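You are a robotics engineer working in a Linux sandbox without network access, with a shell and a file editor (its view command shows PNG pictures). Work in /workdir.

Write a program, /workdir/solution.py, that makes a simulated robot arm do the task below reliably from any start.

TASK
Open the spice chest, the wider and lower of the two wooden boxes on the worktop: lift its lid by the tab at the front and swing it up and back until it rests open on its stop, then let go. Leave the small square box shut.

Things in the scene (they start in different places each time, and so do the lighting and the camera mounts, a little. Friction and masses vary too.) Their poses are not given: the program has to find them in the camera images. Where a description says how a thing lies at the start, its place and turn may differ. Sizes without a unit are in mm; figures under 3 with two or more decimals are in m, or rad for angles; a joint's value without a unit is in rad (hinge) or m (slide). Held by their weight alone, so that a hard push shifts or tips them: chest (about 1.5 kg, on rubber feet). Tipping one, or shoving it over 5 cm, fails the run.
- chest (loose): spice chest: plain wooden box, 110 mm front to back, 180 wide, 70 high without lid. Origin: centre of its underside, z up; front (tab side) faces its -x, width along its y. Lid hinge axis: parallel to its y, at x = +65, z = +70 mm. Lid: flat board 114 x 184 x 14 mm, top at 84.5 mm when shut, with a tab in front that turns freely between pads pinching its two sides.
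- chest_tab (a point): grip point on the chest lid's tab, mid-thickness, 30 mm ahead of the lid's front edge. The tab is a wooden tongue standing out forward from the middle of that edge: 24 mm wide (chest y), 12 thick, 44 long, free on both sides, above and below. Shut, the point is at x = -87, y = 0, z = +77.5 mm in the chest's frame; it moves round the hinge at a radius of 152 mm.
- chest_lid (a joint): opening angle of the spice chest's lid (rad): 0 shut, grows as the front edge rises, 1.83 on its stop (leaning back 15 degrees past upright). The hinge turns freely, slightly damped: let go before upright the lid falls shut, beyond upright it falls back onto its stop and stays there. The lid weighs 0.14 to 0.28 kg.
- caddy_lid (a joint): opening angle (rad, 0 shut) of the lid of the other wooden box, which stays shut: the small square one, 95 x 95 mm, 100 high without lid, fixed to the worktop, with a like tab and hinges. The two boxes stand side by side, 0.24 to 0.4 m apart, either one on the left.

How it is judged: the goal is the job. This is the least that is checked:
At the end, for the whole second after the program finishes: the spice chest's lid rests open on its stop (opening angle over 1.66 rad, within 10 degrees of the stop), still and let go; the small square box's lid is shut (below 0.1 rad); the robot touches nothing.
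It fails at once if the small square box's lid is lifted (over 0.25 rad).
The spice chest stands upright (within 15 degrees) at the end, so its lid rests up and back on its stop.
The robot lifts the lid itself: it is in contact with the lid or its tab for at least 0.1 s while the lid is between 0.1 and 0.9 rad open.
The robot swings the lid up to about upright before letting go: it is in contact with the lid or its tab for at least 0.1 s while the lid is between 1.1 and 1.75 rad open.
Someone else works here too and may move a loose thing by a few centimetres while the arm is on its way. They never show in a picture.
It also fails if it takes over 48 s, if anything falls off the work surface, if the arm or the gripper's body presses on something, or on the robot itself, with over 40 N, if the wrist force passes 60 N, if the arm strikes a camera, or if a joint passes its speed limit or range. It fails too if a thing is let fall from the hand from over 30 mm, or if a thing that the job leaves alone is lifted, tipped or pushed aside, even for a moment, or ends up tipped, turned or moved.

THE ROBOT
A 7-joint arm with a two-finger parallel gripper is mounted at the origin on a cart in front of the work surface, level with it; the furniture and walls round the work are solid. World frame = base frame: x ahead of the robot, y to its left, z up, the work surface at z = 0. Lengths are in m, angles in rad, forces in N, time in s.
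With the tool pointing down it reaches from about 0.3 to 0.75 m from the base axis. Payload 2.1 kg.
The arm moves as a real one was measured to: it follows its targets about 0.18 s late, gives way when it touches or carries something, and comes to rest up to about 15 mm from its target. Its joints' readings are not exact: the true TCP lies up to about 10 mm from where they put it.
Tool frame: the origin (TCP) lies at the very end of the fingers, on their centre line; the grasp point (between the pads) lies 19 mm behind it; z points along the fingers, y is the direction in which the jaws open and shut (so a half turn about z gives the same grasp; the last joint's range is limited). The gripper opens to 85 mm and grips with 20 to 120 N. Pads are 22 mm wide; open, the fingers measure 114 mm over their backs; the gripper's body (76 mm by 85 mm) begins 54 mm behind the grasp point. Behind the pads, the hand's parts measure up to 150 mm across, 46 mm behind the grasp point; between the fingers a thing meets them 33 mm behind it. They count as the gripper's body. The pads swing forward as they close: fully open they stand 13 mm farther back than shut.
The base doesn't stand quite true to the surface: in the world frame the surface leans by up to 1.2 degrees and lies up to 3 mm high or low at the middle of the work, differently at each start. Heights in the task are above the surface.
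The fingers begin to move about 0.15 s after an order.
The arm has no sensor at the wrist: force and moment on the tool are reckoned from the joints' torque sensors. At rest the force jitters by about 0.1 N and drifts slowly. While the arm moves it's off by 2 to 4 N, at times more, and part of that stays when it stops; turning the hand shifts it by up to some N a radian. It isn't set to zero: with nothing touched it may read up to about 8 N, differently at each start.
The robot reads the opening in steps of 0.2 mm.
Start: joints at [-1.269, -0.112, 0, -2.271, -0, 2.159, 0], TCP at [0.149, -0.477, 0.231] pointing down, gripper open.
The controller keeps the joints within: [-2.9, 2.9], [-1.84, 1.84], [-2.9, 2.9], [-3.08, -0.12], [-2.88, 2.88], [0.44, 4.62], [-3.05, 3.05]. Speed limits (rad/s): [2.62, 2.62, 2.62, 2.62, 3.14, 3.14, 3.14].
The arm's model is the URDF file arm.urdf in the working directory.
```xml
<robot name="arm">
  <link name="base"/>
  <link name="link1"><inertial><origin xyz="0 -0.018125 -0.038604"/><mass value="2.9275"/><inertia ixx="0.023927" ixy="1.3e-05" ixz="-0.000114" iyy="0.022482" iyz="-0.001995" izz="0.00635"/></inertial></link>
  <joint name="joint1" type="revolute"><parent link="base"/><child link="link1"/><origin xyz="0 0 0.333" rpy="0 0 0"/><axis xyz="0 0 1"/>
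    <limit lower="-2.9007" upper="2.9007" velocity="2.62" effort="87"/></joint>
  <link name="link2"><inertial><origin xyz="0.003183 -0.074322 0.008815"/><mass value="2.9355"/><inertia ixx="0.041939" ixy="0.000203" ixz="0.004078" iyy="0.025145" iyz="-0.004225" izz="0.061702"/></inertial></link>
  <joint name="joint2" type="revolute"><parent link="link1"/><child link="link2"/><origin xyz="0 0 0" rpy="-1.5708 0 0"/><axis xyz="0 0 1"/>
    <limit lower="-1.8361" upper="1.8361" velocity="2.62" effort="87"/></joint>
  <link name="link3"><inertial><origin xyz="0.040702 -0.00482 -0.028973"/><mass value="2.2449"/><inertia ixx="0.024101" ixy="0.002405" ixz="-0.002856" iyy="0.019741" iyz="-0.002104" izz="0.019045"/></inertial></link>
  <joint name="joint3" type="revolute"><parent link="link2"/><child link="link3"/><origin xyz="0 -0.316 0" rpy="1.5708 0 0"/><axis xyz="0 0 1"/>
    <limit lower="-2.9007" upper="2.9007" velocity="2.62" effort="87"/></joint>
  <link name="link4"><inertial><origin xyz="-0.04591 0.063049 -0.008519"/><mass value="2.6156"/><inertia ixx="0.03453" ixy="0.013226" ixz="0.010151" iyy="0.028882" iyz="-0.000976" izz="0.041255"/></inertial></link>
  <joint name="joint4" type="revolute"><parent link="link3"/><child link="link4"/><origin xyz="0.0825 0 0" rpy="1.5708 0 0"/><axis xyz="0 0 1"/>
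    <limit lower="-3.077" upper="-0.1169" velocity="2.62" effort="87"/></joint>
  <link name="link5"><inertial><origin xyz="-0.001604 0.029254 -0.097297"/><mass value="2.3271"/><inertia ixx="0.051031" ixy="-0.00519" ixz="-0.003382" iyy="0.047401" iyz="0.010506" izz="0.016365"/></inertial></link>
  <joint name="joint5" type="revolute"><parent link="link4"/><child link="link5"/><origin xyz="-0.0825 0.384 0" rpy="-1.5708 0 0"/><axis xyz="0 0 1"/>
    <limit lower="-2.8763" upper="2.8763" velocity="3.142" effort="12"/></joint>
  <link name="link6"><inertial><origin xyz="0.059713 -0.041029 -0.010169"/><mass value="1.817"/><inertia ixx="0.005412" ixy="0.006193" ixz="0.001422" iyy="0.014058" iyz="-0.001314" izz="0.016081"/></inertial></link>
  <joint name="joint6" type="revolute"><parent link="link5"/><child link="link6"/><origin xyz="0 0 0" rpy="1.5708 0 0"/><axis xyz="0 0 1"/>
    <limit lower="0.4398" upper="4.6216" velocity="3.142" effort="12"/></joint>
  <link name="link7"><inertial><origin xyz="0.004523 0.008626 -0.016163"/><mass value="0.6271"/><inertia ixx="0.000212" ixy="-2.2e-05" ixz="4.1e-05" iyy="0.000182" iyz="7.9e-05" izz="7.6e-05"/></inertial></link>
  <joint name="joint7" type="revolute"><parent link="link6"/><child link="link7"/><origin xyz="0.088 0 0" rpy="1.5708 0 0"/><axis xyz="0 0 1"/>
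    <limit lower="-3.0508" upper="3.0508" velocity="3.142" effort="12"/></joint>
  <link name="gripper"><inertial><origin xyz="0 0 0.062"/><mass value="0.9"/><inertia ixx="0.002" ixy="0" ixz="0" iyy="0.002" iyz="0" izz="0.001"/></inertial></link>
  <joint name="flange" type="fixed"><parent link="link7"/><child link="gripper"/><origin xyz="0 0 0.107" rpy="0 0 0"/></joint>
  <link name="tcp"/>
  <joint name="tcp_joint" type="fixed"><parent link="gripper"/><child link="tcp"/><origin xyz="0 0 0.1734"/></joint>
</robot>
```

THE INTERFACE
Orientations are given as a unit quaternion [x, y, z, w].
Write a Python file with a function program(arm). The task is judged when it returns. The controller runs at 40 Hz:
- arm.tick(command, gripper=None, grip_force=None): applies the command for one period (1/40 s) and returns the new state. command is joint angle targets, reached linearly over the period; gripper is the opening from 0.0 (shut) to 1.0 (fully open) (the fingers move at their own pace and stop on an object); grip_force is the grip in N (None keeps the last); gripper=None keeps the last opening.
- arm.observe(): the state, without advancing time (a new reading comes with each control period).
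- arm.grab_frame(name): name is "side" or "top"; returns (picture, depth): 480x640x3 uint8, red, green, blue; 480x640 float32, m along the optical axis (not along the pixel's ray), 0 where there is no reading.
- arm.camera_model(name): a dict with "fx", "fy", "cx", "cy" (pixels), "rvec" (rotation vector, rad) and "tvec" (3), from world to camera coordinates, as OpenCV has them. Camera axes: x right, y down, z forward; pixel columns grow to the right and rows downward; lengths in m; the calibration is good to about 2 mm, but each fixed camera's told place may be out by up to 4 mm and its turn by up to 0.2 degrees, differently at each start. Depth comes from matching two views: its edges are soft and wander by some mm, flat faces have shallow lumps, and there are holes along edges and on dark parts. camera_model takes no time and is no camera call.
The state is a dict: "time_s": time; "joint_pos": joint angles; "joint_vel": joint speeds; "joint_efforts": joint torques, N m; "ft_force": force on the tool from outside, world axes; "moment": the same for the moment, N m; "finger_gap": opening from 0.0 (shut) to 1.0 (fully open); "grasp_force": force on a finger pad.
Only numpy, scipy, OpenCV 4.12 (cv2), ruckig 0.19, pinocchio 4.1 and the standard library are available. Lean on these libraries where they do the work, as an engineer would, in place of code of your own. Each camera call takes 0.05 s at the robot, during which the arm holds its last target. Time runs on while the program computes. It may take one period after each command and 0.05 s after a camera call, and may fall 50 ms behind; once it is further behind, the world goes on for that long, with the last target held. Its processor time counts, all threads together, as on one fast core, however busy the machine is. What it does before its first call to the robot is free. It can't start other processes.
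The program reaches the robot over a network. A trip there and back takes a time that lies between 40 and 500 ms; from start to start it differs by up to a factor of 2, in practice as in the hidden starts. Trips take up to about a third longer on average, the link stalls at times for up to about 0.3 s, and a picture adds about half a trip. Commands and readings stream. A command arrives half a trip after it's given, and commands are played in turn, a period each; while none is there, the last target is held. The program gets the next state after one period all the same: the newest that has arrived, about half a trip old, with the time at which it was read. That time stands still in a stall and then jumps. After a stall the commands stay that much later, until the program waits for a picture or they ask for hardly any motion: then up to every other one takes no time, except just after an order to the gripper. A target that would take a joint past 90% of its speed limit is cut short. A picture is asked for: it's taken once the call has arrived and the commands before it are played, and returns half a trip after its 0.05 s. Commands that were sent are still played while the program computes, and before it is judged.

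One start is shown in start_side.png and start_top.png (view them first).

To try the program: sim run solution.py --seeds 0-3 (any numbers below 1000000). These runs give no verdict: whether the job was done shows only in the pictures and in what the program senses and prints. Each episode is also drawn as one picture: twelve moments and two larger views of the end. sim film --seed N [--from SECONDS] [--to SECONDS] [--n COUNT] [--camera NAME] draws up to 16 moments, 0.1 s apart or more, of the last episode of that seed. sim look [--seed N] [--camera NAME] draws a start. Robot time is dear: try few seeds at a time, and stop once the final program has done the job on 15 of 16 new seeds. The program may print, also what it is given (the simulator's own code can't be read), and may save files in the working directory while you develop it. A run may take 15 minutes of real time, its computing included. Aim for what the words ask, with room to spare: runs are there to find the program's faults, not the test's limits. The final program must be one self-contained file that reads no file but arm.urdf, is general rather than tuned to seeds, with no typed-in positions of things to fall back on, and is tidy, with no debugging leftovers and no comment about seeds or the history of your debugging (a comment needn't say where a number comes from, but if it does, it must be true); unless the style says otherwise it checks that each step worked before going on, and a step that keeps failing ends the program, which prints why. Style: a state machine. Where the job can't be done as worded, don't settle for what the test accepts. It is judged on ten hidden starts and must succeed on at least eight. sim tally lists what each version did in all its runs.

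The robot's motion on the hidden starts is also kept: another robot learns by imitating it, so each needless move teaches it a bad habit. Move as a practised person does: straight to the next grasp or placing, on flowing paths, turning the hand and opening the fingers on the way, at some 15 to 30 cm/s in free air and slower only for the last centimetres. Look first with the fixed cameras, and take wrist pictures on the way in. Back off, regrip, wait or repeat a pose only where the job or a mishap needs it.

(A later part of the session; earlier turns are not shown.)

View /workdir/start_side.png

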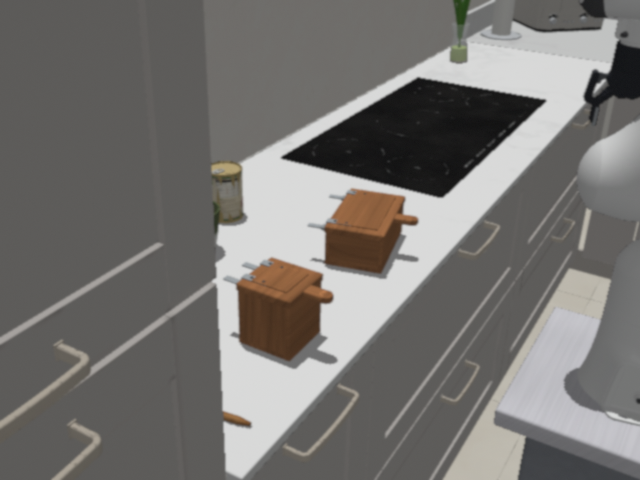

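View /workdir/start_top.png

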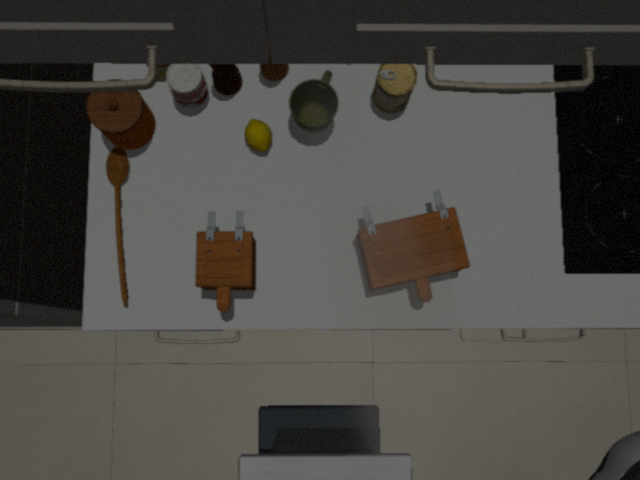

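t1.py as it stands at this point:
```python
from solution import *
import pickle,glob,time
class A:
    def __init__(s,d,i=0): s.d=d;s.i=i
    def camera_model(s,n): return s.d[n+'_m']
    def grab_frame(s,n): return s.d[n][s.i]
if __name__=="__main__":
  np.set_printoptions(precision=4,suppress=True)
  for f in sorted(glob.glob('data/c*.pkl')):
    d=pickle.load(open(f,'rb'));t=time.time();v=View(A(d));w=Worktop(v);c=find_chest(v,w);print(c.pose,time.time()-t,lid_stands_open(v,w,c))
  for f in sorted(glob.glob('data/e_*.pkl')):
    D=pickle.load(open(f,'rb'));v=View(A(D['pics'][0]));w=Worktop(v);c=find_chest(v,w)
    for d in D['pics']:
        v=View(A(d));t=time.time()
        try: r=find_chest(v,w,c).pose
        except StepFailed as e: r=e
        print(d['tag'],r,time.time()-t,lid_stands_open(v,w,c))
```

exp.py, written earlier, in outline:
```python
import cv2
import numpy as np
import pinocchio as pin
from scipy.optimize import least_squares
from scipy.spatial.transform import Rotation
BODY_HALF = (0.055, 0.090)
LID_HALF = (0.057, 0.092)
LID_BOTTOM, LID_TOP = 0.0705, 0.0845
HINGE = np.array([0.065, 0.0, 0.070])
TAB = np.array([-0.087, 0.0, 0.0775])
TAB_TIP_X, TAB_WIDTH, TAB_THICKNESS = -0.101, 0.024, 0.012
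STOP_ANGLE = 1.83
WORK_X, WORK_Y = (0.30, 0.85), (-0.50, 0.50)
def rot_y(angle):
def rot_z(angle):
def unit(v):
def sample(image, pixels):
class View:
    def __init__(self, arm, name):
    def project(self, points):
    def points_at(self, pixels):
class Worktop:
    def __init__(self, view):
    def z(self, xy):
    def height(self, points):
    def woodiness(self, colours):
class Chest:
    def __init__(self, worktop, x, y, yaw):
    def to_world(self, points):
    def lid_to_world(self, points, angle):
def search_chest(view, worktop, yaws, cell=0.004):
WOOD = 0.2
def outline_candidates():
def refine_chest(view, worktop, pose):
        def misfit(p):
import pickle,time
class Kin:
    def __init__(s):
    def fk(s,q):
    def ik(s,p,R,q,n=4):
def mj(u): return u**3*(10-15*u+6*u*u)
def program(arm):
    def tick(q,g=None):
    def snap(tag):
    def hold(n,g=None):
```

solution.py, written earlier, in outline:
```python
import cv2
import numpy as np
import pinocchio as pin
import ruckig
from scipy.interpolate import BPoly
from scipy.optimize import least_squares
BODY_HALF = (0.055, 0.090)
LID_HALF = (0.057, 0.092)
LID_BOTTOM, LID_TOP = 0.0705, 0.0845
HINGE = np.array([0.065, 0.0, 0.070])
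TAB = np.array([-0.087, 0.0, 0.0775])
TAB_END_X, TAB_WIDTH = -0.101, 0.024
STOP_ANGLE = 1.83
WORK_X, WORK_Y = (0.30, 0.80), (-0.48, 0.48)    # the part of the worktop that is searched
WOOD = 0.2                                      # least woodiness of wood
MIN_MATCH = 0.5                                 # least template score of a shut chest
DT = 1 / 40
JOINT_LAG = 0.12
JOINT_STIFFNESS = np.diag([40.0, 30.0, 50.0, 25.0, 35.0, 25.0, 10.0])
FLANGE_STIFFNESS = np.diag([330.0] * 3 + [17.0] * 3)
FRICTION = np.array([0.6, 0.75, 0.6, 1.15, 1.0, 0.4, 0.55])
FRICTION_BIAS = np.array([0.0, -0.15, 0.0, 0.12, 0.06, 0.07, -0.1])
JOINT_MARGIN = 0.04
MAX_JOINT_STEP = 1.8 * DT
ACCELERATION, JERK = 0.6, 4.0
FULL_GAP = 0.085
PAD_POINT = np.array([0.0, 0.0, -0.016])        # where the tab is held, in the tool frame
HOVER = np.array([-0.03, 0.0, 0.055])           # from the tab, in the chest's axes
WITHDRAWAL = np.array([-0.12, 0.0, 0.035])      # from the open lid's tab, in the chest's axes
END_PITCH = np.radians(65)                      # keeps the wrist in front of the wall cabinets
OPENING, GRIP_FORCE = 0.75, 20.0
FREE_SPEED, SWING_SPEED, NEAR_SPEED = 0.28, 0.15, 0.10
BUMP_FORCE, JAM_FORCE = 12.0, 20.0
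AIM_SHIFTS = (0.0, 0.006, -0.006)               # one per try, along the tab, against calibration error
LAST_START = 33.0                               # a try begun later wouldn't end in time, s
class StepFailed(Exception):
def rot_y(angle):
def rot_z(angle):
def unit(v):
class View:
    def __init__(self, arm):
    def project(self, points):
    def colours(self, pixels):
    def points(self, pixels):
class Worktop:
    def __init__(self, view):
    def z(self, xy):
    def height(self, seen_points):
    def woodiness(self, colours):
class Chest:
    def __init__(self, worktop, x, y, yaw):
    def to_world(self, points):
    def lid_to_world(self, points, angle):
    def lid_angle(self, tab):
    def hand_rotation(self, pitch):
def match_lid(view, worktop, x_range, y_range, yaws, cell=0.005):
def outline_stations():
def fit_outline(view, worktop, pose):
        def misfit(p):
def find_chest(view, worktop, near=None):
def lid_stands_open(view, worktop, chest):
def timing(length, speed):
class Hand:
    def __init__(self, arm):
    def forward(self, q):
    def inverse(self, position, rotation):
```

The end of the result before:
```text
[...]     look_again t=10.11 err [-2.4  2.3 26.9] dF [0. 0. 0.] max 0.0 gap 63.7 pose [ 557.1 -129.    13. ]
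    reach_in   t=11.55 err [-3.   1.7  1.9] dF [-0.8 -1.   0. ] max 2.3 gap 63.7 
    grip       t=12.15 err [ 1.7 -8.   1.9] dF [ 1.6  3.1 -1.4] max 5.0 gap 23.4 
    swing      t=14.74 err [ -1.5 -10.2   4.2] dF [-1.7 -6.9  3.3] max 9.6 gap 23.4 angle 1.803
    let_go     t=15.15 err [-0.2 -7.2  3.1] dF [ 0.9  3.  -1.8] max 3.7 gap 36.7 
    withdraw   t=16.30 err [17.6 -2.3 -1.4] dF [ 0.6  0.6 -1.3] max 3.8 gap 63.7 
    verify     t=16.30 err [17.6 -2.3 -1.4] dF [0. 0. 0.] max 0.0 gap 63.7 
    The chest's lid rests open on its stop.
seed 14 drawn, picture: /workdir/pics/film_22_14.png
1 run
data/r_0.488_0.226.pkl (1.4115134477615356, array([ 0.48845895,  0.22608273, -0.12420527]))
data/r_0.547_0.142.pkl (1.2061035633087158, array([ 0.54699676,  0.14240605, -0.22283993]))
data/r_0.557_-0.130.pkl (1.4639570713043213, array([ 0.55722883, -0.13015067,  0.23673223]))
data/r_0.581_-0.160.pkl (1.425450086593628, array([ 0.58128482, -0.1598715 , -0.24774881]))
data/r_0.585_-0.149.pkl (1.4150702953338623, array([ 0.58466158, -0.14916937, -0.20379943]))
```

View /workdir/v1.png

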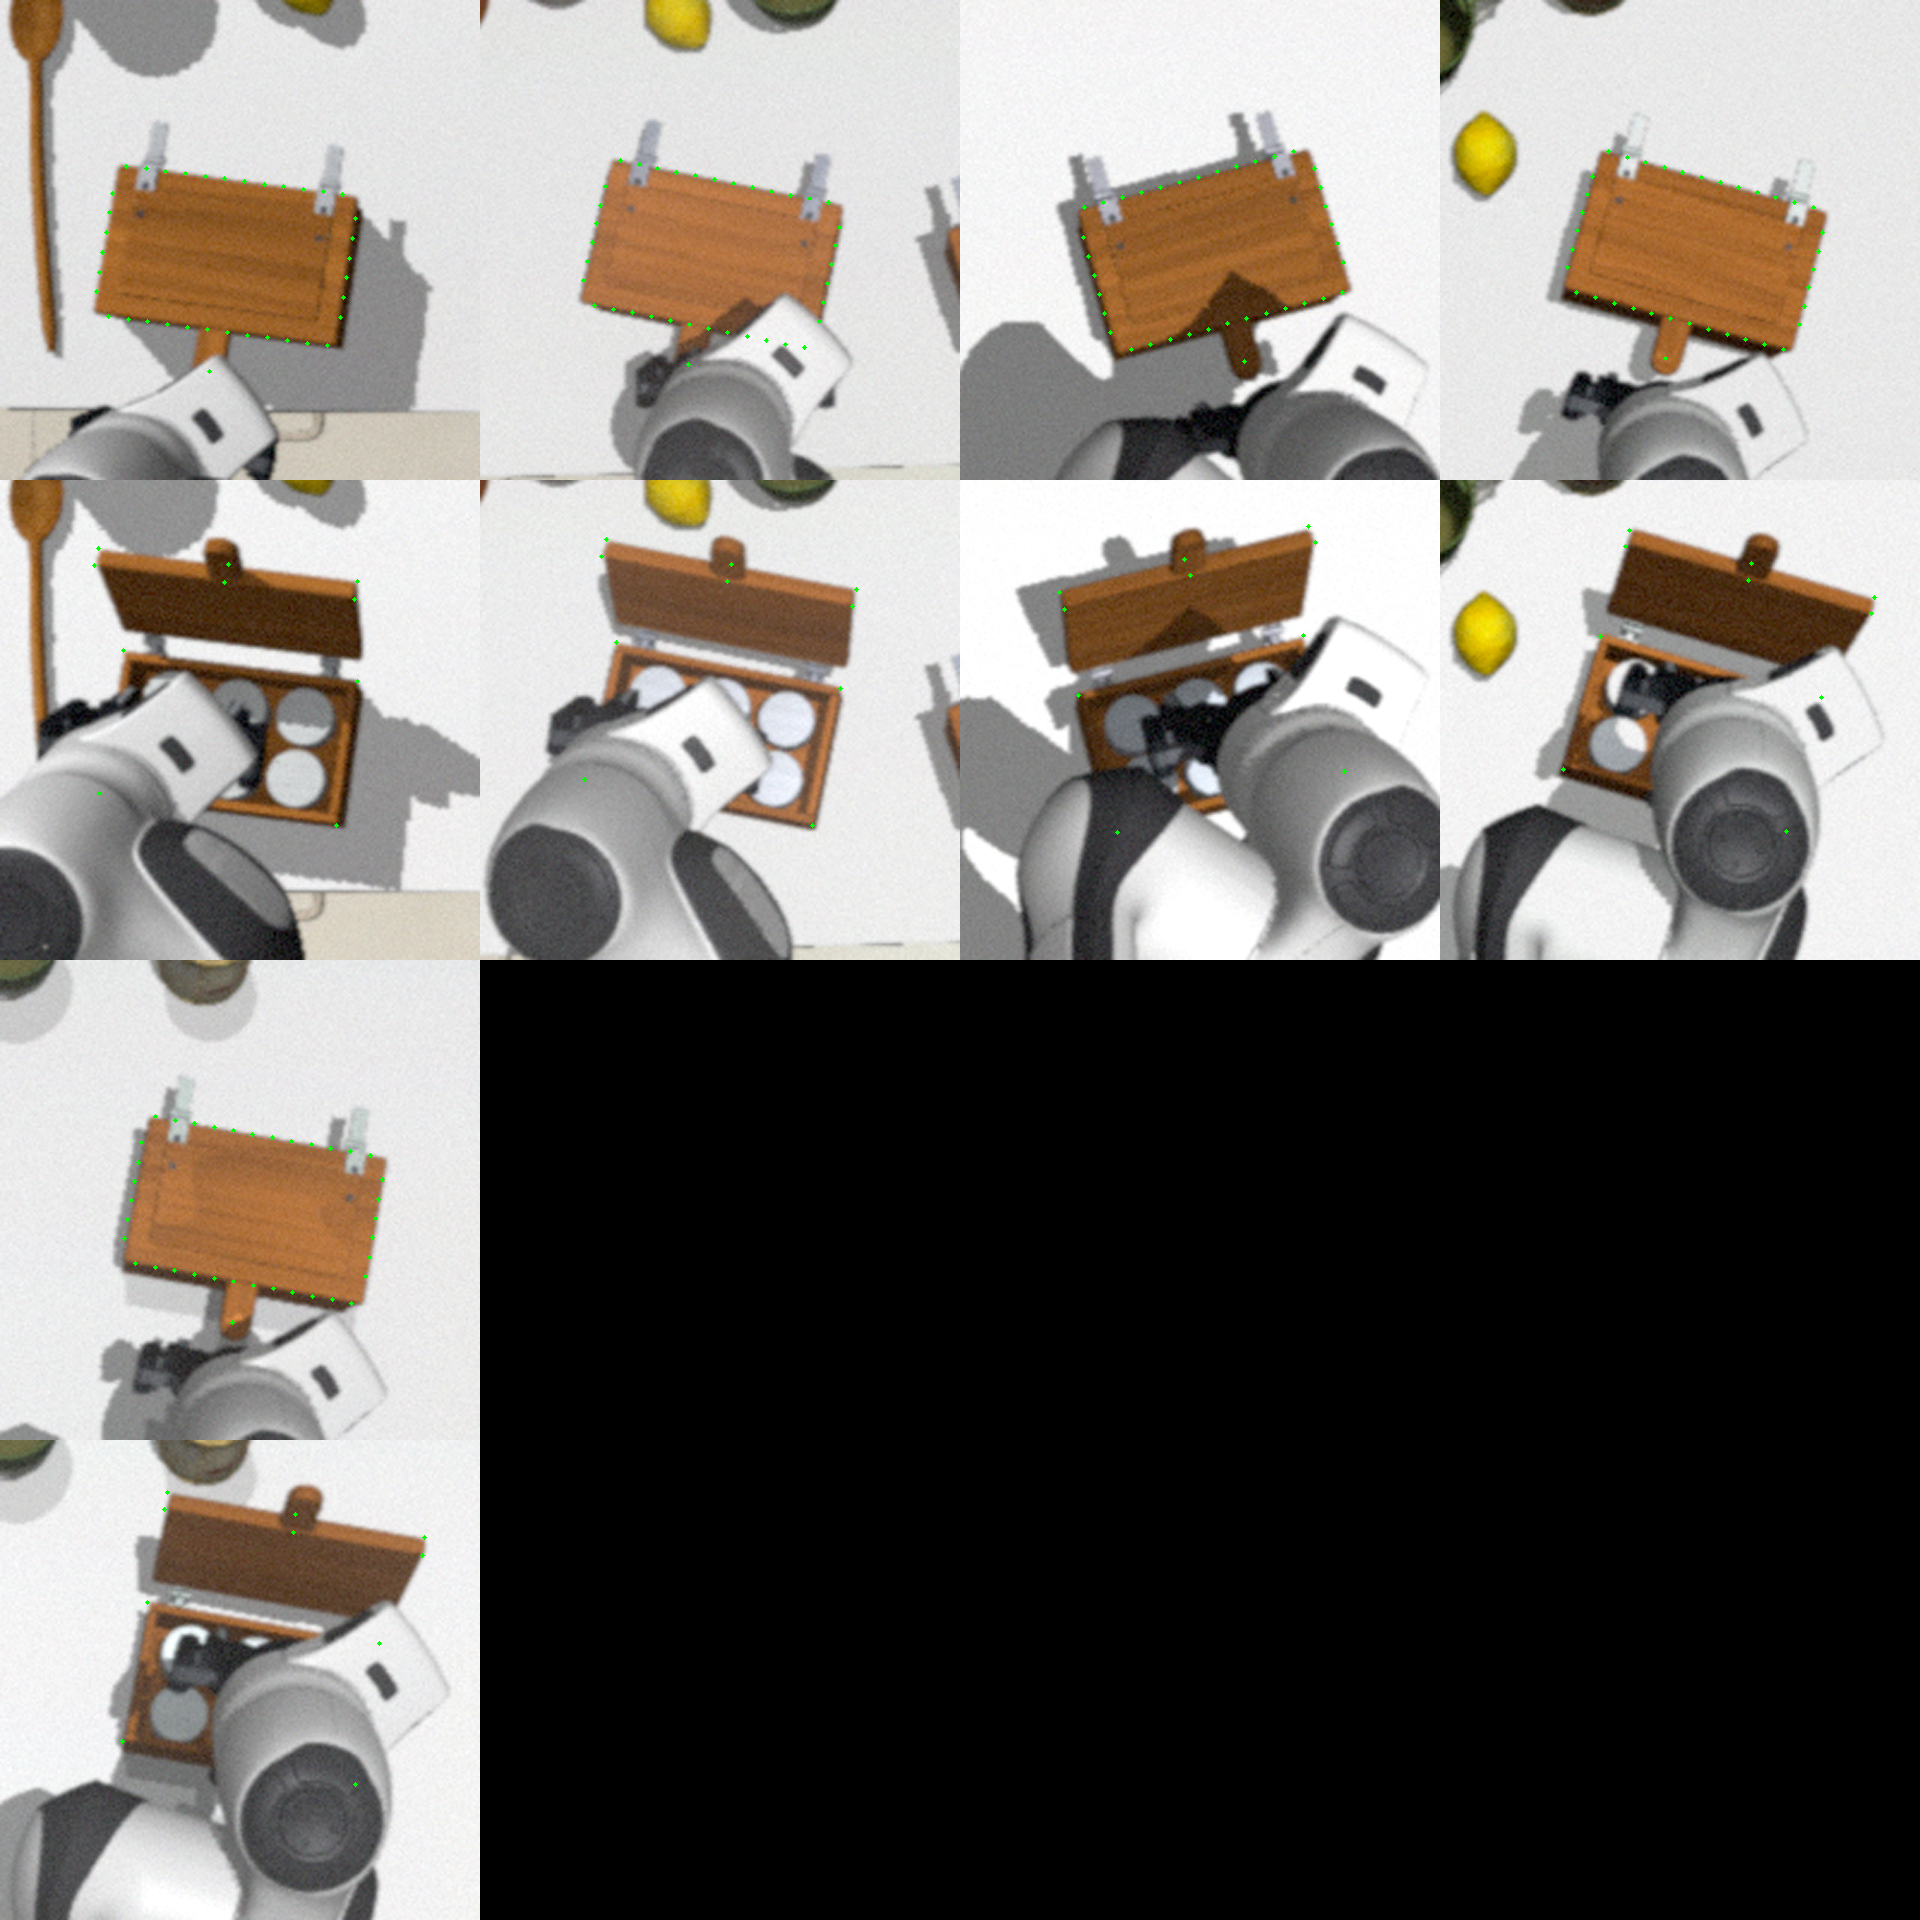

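```bash
cd /workdir; cat > t10.py <<'E'
from solution import *
from t1 import A
from exp import Kin
import pickle,glob
k=Kin()
class SV(View):
    def __init__(s,p): View.__init__(s,A({'top':p['side'],'top_m':p['side_m']}))
tiles=[]
for f in sorted(glob.glob('data/[re]_*.pkl')):
    D=pickle.load(open(f,'rb'));v=View(A(D['pics'][0]));w=Worktop(v);c=find_chest(v,w)
    for p in D['pics']:
        if 'side' not in p or p['tag'] not in('grip','closed','swing'): continue
        v=SV(p);T=k.fk(p['s']['joint_pos']);o=v.project(T.translation).astype(int)-35
        g=p['s']['finger_gap']*.0425
        if p['tag']=='swing' and not (g>.01 and T.translation[2]>.18): continue
        im=cv2.resize((255*(v.picture/255)**.6).astype('u1')[o[1]:o[1]+70,o[0]:o[0]+70,::-1],None,fx=6.5,fy=6.5,interpolation=cv2.INTER_CUBIC)
        def line(P,col): cv2.polylines(im,[((v.project(np.array(P))-o+.5)*6.5).astype('i4')],False,col,1,cv2.LINE_AA)
        line([T.act(np.array([x,-(g+.007),z])) for x,z in((-.011,-.03),(-.011,-.001),(.011,-.001),(.011,-.03))],(0,255,0))
        a=0 if p['tag']!='swing' else STOP_ANGLE
        line(c.lid_to_world(np.array([[-.057,.092,LID_TOP],[-.057,-.092,LID_TOP]]),a),(255,0,0));line(c.lid_to_world(np.array([[-.057,0,TAB[2]],[TAB_END_X,0,TAB[2]]]),a),(255,0,0))
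        cv2.putText(im,f[5:-4]+p['tag'],(5,20),0,.6,(0,0,255),2);tiles.append(im)
while len(tiles)%4: tiles.append(tiles[0]*0)
cv2.imwrite('v1.png',np.vstack([np.hstack(tiles[i:i+4]) for i in range(0,len(tiles),4)]))
E
python t10.py
```

View /workdir/v1.png

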